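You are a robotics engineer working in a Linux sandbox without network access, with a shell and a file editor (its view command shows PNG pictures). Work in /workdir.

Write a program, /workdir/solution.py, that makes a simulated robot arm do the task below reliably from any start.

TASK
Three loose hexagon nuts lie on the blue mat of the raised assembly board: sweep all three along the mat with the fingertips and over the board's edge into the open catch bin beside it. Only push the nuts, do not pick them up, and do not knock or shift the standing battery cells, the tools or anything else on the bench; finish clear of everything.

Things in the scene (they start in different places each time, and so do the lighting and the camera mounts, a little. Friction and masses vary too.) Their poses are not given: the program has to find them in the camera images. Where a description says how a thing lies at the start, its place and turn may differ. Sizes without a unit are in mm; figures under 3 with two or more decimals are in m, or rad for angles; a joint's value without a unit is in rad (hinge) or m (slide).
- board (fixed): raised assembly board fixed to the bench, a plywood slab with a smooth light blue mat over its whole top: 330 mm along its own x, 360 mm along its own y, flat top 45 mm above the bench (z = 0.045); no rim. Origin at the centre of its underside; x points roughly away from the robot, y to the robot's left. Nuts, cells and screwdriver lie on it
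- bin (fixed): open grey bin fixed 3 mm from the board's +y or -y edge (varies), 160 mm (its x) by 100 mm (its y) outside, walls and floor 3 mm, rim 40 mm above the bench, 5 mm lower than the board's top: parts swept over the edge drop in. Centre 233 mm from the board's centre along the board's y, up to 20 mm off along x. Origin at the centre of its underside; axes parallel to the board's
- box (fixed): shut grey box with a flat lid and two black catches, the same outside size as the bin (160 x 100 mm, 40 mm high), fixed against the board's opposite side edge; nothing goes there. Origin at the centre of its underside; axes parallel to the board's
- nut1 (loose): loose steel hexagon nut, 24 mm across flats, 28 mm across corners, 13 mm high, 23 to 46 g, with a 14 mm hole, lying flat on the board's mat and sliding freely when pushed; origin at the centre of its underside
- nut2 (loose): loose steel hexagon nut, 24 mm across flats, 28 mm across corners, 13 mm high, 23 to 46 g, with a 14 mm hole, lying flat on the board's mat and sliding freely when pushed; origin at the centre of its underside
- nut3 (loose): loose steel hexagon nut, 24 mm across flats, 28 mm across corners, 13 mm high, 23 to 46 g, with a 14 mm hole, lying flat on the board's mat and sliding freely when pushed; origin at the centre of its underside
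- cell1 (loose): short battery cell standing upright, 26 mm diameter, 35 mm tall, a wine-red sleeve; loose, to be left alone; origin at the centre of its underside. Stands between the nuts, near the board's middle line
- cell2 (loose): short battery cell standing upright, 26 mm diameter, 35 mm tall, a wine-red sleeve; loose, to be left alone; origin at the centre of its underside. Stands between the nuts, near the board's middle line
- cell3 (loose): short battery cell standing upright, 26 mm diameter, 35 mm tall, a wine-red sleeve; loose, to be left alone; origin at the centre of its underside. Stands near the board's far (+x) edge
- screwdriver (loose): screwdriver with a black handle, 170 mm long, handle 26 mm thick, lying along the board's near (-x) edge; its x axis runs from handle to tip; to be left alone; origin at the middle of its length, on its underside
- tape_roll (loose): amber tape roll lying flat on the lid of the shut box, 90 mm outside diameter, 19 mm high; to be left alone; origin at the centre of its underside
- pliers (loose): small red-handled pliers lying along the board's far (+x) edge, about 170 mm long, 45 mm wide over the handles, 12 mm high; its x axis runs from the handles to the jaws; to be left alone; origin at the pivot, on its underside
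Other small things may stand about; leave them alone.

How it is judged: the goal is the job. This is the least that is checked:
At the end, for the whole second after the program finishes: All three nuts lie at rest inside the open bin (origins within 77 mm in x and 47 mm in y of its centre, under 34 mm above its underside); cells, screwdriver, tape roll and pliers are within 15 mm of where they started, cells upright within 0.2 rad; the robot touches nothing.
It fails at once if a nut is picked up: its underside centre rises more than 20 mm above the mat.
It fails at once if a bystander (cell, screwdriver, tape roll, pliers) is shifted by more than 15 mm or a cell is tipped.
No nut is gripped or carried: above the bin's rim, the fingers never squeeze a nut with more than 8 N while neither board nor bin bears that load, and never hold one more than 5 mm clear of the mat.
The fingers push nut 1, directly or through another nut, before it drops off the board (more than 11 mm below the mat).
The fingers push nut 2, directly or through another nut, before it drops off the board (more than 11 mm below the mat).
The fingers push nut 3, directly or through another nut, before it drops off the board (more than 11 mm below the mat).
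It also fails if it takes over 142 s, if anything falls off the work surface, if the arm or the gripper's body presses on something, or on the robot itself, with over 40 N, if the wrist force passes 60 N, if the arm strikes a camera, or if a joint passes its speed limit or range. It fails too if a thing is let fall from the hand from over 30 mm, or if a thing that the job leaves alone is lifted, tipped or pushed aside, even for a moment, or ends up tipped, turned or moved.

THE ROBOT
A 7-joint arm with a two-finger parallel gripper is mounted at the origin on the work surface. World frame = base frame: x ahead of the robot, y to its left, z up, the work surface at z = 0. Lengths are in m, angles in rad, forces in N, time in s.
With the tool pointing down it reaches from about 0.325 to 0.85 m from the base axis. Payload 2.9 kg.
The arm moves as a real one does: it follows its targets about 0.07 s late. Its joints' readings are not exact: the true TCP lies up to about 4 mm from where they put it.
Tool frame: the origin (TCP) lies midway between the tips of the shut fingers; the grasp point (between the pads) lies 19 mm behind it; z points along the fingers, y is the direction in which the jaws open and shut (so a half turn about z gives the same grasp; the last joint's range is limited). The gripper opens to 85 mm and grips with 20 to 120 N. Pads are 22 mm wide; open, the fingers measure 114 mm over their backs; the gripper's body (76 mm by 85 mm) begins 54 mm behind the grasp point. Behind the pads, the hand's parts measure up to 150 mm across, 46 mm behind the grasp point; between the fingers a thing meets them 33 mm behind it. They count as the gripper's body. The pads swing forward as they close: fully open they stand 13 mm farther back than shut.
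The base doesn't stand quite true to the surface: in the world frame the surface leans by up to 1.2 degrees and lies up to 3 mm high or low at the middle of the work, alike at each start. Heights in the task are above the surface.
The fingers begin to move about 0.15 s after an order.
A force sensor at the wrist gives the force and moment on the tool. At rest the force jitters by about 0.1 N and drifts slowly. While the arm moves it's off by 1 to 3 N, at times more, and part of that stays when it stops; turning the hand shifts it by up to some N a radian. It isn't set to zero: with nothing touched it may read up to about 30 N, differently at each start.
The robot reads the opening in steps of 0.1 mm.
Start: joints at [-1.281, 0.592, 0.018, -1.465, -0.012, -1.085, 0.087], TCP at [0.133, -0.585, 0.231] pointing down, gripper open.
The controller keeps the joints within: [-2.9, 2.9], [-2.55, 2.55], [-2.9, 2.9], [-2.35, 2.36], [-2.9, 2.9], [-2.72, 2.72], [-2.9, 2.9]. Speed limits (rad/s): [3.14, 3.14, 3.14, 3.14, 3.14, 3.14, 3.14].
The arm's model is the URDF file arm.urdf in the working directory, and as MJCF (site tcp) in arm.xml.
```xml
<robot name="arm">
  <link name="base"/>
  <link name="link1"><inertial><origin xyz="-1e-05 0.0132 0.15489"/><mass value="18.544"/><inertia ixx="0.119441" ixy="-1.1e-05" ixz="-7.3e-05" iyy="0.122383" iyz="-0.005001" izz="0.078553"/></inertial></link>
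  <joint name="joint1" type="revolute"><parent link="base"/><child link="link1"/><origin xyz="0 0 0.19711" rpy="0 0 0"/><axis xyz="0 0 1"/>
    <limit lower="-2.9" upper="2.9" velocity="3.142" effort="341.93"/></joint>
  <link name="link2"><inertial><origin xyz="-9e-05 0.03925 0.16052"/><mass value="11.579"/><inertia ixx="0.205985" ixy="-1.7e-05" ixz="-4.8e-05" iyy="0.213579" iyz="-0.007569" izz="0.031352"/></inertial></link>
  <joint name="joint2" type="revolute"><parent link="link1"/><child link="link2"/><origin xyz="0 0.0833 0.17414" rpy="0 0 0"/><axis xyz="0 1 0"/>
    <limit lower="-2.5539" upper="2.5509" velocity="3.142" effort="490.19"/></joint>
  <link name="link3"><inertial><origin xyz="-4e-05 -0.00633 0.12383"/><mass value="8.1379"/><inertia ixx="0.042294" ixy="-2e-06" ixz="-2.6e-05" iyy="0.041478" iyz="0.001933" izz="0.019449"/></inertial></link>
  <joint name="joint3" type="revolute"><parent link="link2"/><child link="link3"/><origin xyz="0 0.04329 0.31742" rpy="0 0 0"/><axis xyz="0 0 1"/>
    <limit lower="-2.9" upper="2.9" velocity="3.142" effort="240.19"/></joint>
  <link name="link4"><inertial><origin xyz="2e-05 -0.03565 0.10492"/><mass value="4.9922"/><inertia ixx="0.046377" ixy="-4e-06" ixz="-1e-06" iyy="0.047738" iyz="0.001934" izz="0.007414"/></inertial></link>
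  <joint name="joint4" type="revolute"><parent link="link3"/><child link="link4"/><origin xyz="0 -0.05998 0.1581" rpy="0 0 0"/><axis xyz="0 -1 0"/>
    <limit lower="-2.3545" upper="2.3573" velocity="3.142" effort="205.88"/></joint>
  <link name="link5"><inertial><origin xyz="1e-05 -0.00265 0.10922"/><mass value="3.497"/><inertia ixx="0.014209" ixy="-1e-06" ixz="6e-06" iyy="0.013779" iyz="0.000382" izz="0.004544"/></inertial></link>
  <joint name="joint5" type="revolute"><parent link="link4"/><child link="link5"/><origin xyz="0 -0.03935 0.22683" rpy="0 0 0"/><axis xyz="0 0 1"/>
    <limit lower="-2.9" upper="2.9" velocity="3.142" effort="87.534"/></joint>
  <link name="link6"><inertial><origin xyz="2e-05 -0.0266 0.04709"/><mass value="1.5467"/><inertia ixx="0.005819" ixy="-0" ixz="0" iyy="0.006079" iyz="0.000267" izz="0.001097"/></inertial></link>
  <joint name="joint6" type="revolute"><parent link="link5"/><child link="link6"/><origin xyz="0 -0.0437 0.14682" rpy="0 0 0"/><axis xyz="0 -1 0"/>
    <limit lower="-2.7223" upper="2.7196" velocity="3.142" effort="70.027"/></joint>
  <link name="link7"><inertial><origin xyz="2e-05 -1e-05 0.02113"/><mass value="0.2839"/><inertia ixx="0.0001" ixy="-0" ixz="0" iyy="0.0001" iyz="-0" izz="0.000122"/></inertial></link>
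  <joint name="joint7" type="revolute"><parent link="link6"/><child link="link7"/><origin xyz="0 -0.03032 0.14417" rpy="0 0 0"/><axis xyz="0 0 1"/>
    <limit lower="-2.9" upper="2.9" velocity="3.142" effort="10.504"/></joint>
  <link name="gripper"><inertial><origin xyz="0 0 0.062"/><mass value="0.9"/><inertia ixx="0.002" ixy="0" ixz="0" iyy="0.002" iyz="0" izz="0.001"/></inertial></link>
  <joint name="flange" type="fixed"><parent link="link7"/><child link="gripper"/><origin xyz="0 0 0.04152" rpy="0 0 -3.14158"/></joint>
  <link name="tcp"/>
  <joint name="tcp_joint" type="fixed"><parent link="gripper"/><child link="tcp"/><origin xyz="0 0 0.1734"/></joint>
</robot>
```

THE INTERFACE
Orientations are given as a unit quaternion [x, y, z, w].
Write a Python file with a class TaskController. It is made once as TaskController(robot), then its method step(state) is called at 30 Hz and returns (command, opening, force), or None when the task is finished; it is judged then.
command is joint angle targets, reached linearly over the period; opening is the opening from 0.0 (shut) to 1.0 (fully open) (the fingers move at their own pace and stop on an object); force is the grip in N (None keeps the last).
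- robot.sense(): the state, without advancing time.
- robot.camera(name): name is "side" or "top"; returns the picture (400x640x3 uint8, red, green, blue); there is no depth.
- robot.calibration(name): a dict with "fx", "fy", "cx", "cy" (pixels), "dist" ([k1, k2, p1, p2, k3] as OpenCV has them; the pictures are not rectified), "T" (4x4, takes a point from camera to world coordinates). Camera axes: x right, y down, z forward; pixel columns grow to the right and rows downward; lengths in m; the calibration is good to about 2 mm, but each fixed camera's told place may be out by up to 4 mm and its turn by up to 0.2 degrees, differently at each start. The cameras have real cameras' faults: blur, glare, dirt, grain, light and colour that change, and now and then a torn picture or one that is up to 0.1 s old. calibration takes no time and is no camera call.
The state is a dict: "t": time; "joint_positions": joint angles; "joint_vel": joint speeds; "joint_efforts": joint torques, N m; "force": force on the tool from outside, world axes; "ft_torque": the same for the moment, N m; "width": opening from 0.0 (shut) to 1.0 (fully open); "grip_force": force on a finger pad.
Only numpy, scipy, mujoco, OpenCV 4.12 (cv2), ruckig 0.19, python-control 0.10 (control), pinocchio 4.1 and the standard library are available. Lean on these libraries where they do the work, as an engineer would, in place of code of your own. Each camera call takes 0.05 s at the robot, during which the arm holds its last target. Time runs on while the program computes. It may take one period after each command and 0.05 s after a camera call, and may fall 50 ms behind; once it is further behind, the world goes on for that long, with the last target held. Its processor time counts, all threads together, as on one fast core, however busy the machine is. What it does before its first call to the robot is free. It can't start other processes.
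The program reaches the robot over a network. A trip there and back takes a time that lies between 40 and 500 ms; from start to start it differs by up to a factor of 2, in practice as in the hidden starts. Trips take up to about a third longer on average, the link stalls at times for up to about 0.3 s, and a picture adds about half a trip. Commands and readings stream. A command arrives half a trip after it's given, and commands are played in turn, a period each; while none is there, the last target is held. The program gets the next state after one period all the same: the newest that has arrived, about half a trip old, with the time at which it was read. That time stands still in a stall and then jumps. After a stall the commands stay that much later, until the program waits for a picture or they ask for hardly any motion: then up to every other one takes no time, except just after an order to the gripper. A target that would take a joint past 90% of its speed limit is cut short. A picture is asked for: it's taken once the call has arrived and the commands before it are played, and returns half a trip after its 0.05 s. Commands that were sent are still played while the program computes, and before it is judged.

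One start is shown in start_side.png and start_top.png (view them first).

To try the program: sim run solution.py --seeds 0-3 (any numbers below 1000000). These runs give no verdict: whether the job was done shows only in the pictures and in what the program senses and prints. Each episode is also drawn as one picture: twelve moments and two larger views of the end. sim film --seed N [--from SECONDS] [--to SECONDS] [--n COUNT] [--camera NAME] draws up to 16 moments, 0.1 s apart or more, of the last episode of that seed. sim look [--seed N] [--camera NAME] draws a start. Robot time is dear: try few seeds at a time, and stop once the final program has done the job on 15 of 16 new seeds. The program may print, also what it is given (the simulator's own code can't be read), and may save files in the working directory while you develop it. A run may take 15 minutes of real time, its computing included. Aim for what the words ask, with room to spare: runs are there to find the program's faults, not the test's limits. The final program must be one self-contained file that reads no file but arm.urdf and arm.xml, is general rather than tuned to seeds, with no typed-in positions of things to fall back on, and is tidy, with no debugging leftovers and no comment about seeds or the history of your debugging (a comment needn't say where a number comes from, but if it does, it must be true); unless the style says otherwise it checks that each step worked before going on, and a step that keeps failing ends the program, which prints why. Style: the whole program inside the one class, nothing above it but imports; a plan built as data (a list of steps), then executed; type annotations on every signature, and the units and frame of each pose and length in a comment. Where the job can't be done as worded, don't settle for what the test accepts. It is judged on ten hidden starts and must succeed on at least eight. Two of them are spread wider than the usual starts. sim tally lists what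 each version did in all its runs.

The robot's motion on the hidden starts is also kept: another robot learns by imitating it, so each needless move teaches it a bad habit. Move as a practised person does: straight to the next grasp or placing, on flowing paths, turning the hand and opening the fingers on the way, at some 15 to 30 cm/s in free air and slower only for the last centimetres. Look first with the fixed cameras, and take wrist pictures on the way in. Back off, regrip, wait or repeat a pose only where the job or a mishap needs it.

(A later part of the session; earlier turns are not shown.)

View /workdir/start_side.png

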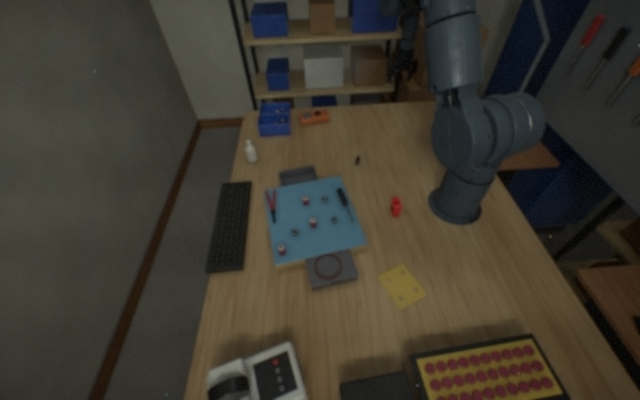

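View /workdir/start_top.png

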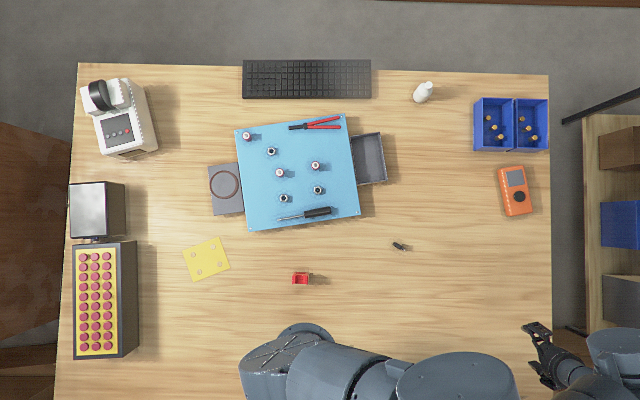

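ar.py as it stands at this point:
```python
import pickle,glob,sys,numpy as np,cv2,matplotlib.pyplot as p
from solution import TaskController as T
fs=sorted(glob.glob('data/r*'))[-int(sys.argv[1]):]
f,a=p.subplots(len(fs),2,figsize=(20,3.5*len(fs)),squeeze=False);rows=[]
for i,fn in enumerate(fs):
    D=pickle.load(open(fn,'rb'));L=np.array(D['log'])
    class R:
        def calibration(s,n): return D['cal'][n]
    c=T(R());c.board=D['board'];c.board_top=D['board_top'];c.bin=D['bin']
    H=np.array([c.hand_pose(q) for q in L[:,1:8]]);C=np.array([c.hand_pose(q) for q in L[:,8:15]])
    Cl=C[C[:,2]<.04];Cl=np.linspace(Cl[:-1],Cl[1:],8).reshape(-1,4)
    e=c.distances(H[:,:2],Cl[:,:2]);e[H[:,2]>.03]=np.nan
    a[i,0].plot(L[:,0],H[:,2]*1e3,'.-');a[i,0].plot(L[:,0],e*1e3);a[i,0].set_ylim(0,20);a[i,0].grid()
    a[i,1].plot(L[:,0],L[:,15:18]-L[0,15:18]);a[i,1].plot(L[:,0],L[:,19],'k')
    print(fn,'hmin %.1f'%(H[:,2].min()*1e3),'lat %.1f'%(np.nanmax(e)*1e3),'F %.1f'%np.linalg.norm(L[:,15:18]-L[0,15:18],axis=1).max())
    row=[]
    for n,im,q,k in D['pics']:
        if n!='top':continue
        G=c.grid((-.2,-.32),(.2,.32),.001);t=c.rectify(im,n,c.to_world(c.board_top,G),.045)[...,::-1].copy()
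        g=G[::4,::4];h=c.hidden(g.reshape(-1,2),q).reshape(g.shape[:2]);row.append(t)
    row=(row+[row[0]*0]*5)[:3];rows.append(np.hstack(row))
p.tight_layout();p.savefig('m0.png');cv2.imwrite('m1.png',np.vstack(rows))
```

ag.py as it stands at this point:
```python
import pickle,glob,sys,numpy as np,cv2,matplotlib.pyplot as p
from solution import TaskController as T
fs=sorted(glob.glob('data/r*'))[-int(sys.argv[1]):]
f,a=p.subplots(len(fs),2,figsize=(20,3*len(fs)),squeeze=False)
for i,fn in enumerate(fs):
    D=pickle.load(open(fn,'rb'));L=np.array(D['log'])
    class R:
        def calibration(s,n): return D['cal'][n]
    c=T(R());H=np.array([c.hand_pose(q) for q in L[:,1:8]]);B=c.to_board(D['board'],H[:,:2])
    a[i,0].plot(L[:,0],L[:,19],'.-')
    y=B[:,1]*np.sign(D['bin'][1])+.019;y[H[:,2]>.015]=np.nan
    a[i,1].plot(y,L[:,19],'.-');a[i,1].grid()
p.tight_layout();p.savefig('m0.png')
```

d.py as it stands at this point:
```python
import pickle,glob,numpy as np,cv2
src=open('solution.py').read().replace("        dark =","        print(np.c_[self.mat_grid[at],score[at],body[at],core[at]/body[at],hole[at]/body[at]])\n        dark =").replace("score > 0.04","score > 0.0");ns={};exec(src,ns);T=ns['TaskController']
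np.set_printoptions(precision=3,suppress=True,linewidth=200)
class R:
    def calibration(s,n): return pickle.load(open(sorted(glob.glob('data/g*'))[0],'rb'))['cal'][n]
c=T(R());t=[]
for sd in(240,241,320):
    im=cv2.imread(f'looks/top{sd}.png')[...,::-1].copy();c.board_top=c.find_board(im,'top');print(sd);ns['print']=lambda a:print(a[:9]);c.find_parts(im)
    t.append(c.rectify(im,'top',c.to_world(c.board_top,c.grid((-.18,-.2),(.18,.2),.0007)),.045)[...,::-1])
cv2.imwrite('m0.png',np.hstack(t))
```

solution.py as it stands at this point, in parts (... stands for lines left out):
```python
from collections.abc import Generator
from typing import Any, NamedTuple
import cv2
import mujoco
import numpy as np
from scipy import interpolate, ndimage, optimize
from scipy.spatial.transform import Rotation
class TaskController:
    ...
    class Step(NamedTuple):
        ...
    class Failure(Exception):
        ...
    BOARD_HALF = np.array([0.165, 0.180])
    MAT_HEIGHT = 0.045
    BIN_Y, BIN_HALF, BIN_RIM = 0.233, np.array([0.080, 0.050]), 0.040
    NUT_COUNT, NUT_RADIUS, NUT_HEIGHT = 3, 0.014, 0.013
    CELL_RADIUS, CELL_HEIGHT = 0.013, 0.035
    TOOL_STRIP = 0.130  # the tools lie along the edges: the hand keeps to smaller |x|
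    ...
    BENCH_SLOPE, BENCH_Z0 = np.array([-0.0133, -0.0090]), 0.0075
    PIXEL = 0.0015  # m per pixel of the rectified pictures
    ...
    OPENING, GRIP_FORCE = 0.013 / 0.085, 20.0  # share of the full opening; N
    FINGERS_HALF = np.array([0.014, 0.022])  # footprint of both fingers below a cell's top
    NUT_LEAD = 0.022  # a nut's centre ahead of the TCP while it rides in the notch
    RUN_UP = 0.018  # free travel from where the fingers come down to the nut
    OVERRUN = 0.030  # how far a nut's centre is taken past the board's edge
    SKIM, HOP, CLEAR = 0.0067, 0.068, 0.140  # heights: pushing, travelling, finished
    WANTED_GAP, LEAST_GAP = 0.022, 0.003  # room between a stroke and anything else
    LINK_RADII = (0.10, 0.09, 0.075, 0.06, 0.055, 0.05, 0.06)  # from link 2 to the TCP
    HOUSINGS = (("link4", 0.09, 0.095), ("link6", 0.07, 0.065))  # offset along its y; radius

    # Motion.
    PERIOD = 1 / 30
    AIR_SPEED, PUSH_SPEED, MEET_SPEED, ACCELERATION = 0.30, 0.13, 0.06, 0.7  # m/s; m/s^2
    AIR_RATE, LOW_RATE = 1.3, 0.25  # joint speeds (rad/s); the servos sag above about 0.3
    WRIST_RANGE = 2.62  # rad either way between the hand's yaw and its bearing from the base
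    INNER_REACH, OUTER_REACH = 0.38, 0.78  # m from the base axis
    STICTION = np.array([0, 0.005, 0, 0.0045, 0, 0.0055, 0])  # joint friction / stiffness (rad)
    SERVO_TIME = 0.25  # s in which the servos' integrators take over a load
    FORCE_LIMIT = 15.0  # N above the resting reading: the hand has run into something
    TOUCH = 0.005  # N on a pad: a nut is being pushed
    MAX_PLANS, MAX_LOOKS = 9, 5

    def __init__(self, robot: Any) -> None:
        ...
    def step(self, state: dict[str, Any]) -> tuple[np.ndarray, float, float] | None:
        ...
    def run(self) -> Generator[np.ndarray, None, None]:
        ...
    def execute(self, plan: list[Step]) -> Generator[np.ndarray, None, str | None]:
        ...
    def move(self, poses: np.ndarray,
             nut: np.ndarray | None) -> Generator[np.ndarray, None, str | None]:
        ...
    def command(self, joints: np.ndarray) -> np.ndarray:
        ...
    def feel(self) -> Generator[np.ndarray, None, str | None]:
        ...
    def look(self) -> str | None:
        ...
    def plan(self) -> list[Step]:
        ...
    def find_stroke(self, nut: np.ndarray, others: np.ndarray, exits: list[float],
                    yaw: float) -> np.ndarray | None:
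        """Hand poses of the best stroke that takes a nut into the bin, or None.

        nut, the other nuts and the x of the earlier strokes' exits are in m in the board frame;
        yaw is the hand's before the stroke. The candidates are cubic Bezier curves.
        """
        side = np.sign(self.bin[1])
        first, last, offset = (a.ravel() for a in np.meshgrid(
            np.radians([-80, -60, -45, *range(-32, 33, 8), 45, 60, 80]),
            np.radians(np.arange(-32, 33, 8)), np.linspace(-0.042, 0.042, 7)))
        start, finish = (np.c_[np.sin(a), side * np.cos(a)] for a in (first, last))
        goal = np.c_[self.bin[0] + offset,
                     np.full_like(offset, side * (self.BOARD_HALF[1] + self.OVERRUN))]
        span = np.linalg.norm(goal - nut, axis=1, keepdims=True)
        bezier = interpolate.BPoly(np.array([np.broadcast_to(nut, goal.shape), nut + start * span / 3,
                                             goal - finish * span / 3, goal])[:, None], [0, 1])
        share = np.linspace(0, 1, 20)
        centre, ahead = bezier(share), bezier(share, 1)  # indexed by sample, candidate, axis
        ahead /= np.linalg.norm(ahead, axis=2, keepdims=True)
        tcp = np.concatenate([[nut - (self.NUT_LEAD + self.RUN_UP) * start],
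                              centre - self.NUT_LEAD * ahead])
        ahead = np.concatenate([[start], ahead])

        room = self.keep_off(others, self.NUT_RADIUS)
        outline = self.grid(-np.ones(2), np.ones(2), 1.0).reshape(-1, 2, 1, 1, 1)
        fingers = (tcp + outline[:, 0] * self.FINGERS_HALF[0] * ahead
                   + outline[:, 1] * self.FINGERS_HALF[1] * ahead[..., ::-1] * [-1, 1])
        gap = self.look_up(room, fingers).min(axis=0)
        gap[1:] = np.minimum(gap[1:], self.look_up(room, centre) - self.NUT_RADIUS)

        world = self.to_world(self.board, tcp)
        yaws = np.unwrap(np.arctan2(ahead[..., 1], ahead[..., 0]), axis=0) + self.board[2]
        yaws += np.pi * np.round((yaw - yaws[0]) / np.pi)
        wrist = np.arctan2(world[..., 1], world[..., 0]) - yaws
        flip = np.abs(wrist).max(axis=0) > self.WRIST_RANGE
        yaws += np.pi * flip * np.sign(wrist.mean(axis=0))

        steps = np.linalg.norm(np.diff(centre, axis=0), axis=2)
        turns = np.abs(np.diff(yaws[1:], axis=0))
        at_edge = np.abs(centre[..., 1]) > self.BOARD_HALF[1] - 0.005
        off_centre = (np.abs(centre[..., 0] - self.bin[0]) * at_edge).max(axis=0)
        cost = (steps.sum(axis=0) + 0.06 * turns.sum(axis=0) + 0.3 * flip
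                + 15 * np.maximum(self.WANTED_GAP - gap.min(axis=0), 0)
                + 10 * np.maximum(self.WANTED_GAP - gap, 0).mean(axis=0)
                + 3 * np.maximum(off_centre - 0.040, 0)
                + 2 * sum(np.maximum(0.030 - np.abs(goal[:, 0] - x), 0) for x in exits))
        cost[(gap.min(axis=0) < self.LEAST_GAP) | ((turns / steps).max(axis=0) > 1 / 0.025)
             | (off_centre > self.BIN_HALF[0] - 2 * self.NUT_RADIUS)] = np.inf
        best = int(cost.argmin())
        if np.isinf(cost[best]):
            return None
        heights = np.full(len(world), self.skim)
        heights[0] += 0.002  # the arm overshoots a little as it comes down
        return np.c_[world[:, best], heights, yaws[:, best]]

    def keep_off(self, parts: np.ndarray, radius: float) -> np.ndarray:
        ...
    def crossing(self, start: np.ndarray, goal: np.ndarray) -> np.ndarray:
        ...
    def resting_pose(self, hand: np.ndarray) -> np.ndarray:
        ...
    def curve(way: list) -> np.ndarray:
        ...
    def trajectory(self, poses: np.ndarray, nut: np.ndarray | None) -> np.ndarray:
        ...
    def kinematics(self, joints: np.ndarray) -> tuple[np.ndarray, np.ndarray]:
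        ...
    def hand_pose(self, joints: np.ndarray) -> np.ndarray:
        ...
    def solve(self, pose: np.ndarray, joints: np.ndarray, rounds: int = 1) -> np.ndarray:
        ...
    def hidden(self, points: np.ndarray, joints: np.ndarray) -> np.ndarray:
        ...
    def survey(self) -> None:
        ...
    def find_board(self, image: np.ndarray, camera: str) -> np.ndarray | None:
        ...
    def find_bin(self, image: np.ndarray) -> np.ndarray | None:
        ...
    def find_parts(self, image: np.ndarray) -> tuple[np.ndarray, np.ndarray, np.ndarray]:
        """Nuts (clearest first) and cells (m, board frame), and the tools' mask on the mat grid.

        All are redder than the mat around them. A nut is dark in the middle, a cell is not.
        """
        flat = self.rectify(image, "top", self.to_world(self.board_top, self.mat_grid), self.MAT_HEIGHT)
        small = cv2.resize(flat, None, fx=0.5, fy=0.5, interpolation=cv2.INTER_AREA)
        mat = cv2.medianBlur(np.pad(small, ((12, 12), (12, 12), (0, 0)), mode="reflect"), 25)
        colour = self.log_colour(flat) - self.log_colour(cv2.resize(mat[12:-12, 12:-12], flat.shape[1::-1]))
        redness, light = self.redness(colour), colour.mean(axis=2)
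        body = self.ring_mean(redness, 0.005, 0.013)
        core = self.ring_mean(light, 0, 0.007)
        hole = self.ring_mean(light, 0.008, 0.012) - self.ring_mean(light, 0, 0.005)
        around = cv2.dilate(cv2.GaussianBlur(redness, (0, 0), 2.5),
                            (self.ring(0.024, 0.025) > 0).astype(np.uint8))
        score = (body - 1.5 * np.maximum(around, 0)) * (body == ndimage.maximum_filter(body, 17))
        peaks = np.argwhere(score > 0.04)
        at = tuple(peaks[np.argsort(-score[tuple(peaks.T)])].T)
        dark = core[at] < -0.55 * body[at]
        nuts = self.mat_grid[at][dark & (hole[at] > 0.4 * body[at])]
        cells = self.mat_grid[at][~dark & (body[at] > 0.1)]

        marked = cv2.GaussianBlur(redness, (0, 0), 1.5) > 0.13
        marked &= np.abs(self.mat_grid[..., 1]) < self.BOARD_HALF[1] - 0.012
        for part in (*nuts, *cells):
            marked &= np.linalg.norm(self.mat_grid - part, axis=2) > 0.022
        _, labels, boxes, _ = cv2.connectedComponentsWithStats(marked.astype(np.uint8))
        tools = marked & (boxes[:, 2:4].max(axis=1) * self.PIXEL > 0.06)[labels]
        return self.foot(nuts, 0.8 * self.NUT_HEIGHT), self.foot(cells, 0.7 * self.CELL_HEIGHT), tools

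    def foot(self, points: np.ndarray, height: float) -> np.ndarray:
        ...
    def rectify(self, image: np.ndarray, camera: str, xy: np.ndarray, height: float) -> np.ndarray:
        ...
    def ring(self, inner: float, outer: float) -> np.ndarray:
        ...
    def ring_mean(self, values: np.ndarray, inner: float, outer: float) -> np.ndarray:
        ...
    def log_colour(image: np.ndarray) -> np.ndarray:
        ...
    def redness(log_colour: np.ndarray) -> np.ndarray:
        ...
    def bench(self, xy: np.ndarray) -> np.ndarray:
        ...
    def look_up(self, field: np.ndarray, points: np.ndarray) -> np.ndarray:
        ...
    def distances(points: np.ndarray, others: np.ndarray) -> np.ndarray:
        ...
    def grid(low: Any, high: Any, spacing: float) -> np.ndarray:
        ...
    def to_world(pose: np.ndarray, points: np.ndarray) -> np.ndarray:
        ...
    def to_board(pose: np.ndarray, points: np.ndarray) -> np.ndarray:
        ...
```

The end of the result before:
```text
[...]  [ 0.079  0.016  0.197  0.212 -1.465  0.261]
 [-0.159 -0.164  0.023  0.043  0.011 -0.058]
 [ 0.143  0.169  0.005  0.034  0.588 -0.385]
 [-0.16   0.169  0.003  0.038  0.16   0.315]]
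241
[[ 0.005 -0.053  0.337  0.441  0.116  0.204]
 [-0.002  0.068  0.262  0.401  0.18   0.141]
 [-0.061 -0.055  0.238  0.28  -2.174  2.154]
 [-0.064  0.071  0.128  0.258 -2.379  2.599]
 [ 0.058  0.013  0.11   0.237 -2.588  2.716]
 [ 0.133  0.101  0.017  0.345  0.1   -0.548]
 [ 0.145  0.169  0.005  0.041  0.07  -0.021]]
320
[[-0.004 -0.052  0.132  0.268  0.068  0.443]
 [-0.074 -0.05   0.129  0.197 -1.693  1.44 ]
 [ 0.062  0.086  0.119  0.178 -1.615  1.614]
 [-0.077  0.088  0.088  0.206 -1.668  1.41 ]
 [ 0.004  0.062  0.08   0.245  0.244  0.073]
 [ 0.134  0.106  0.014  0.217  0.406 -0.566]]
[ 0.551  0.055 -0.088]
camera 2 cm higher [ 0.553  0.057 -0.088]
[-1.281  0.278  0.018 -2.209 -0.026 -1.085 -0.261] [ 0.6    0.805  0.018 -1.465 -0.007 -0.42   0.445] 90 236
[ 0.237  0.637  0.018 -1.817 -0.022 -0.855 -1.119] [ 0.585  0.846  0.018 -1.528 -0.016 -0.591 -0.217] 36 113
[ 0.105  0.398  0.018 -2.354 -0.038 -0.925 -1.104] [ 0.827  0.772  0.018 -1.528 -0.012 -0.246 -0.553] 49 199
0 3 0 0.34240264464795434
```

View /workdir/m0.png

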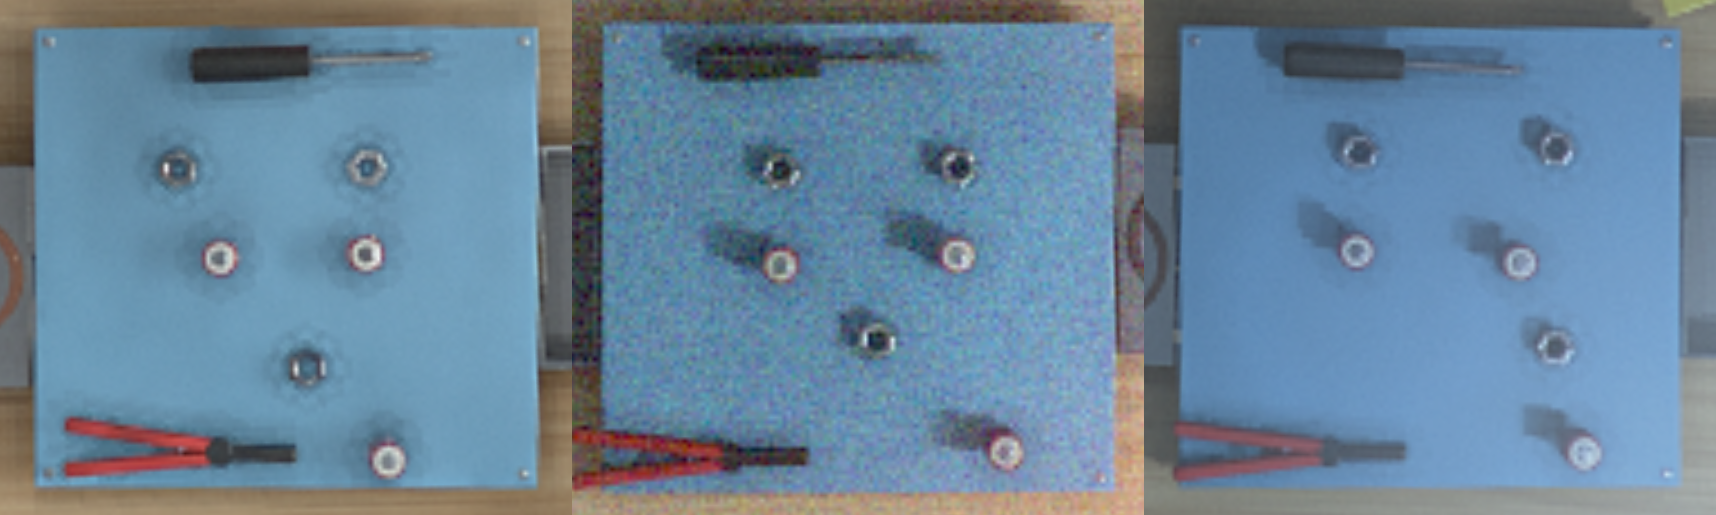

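```bash
cd /workdir; python - <<'E'
s=open('solution.py').read()
def rep(a,b):
    global s
    assert s.count(a)==1,a
    s=s.replace(a,b)
i=s.index("        score = (body - 1.5");j=s.index("        marked = cv2.Gauss")
s=s[:i]+'''        peaks = np.argwhere((body == ndimage.maximum_filter(body, 17)) & (body > 0.06))
        at = tuple(peaks[np.argsort(-(body - around)[tuple(peaks.T)])].T)
        spots, dark = self.mat_grid[at], core[at] < -0.55 * body[at]
        nuts = spots[dark & (body[at] - 1.3 * around[at] > 0.03) & (hole[at] > 0)
                     & (np.abs(spots[:, 0]) < self.TOOL_STRIP - self.NUT_RADIUS)]
        cells = spots[~dark & (body[at] > 0.09) & (body[at] > around[at])]

'''+s[j:]
rep("""                + 3 * np.maximum(off_centre - 0.040, 0)
""","""                + 3 * np.maximum(off_centre - 0.040, 0)
                + 10 * np.maximum(self.INNER_REACH - np.linalg.norm(world, axis=2).min(axis=0), 0)
""")
rep("= 0.38, 0.78","= 0.37, 0.78")
open('solution.py','w').write(s)
E
cat > d.py <<'E'
import pickle,glob,numpy as np,cv2,collections
src=open('solution.py').read().replace("        marked = cv2.Gauss","        self.dbg=(body,hole,nuts,flat,light,redness)\n        marked = cv2.Gauss");ns={};exec(src,ns);T=ns['TaskController']
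np.set_printoptions(precision=3,suppress=True,linewidth=200)
class R:
    def calibration(s,n): return pickle.load(open(sorted(glob.glob('data/g*'))[0],'rb'))['cal'][n]
c=T(R());C=collections.Counter();E=[]
for sd in [*range(80),*range(100,340)]:
    im=cv2.imread(f'looks/top{sd}.png')[...,::-1].copy();c.board_top=c.find_board(im,'top');n,ce,tl=c.find_parts(im)
    key=(len(n),int((abs(ce[:,0])<.11).sum()),int(((ce[:,0]>.11)&(ce[:,1]>.04)).sum()),bool(tl[abs(c.mat_grid[...,0])<.1].any()));C[key]+=1
    if key!=(3,2,1,False):print(sd,key,n.ravel())
    body,hole,nuts,flat,light,red=c.dbg
    for p in nuts[:3]:
        i,j=np.round((p-c.mat_grid[0,0])/c.PIXEL).astype(int);w=hole[i-4:i+5,j-4:j+5];a=np.array(np.unravel_index(w.argmax(),w.shape))-4
        t=cv2.resize(flat[i-14:i+15,j-14:j+15,::-1],None,fx=5,fy=5,interpolation=cv2.INTER_CUBIC);cv2.circle(t,(72,72),45,(0,255,255));cv2.circle(t,(72+5*int(a[1]),72+5*int(a[0])),2,(0,0,255),-1)
        E.append((np.linalg.norm(a)*1.5,a*1.5,t))
print(C);A=np.array([e[1] for e in E]);print(A.mean(0),A.std(0));E.sort(key=lambda e:-e[0])
cv2.imwrite('m0.png',np.vstack([np.hstack([e[2] for e in E[k:k+10]]) for k in (0,10,20,100,300)]))
E
export OMP_NUM_THREADS=1; python syn.py > o1.txt & python d.py; wait; cat o1.txt
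```

View /workdir/m0.png

```text
Counter({(3, 2, 1, False): 320})
[0.228 0.906] [0.852 0.841]
[ 0.551  0.055 -0.088]
camera 2 cm higher [ 0.553  0.057 -0.088]
0 7 0 0.3533841147225639
```

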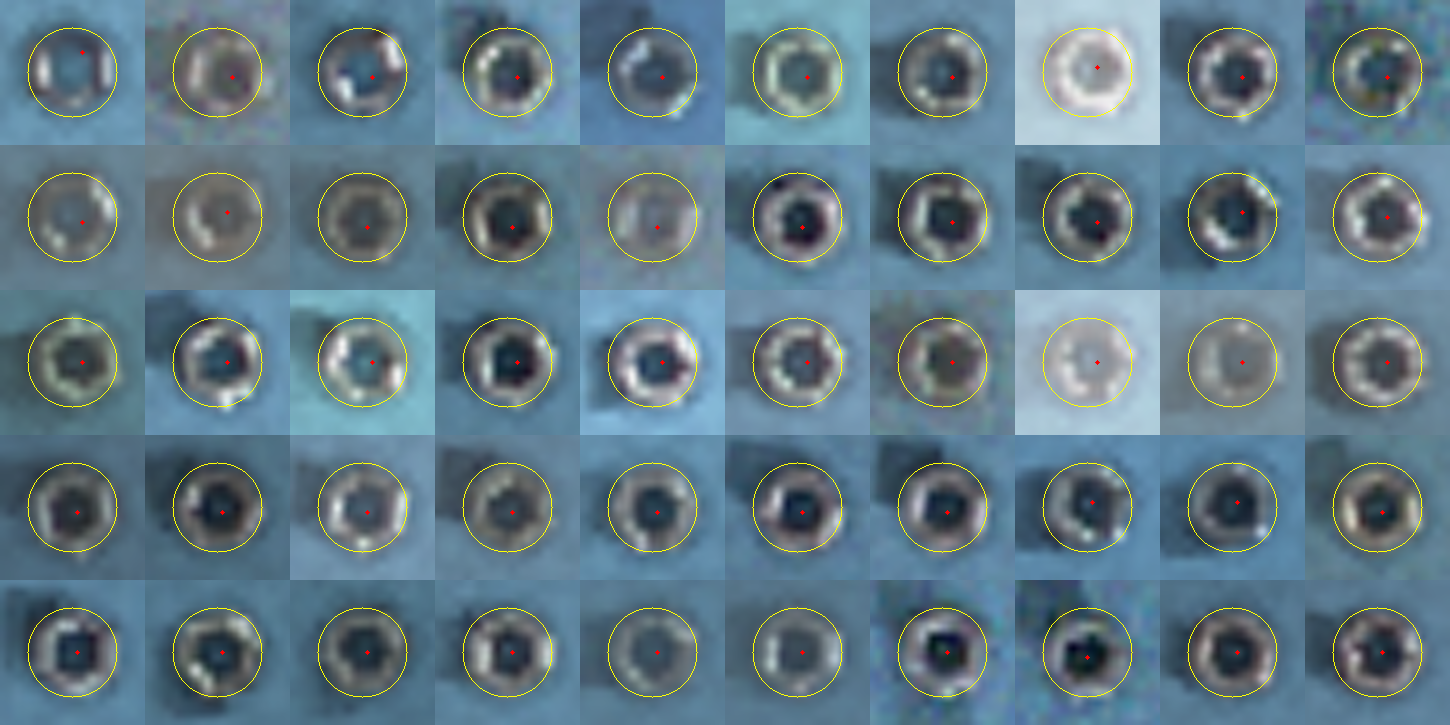

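```bash
cd /workdir; cat solution.py wrap.txt > dbg.py; cat dbg.py - > inj.py <<'E'
    n = 0
    def survey(s):
        super().survey()
        i = np.argmax(s.nuts[:, 1] * s.bin[1]); s.nuts[i, 1] += 0.06 * np.sign(s.bin[1])
    def move(s, poses, nut):
        s.n += 1
        for k, q in enumerate(super().move(poses, nut)):
            if s.n == 4 and k == 85: s.FORCE_LIMIT = 0.0
            yield q
            if s.n == 4 and k == 86: s.FORCE_LIMIT = 15.0
E
sim run dbg.py --seeds 71,240,298; sim run inj.py --seeds 7; python ar.py 4; cp m0.png m2.png; python ag.py 4
```

View /workdir/m0.png

View /workdir/m1.png

View /workdir/m2.png

```text
seed 71: ran (24.03 s, 0.05 s of it while the program computed)
  peaks (forces smoothed over 0.04 s; joint_speed as a share of its limit): {'wrist_N': 6.71, 'joint_speed': 0.31}
  printed:
    Done: the nuts are swept off the mat.
    data/r1799217998468876356.pkl [ 0.0007 -0.0005  0.    ] 3
seed 240: ran (21.29 s)
  peaks (forces smoothed over 0.04 s; joint_speed as a share of its limit): {'wrist_N': 3.62, 'joint_speed': 0.33}
  printed:
    Done: the nuts are swept off the mat.
    data/r1799217994327981177.pkl [0.0015 0.0026 0.    ] 3
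seed 298: ran (22.63 s)
  peaks (forces smoothed over 0.04 s; joint_speed as a share of its limit): {'wrist_N': 2.46, 'joint_speed': 0.38}
  printed:
    Done: the nuts are swept off the mat.
    data/r1799217996026267992.pkl [-0.    -0.001  0.   ] 3
seed 71 drawn, picture: /workdir/pics/film_15_71.png
seed 240 drawn, picture: /workdir/pics/film_15_240.png
seed 298 drawn, picture: /workdir/pics/film_15_298.png
3 run
seed 7: ran (34.23 s, 0.19 s of it while the program computed)
  peaks (forces smoothed over 0.04 s; joint_speed as a share of its limit): {'wrist_N': 10.48, 'joint_speed': 0.23}
  printed:
    Planning anew: the stroke did not end freely.
    Planning anew: 2 nut(s) still on the mat.
    Planning anew: the stroke did not end freely.
    Planning anew: 1 nut(s) still on the mat.
    Done: the nuts are swept off the mat.
    data/r1799218049148653325.pkl [0.0016 0.0012 0.    ] 7
seed 7 drawn, picture: /workdir/pics/film_16_7.png
1 run
data/r1799217994327981177.pkl hmin 4.5 lat 2.8 F 6.9
data/r1799217996026267992.pkl hmin 5.2 lat 4.0 F 3.2
data/r1799217998468876356.pkl hmin 5.4 lat 3.5 F 8.3
data/r1799218049148653325.pkl hmin 6.2 lat 3.6 F 19.0
```

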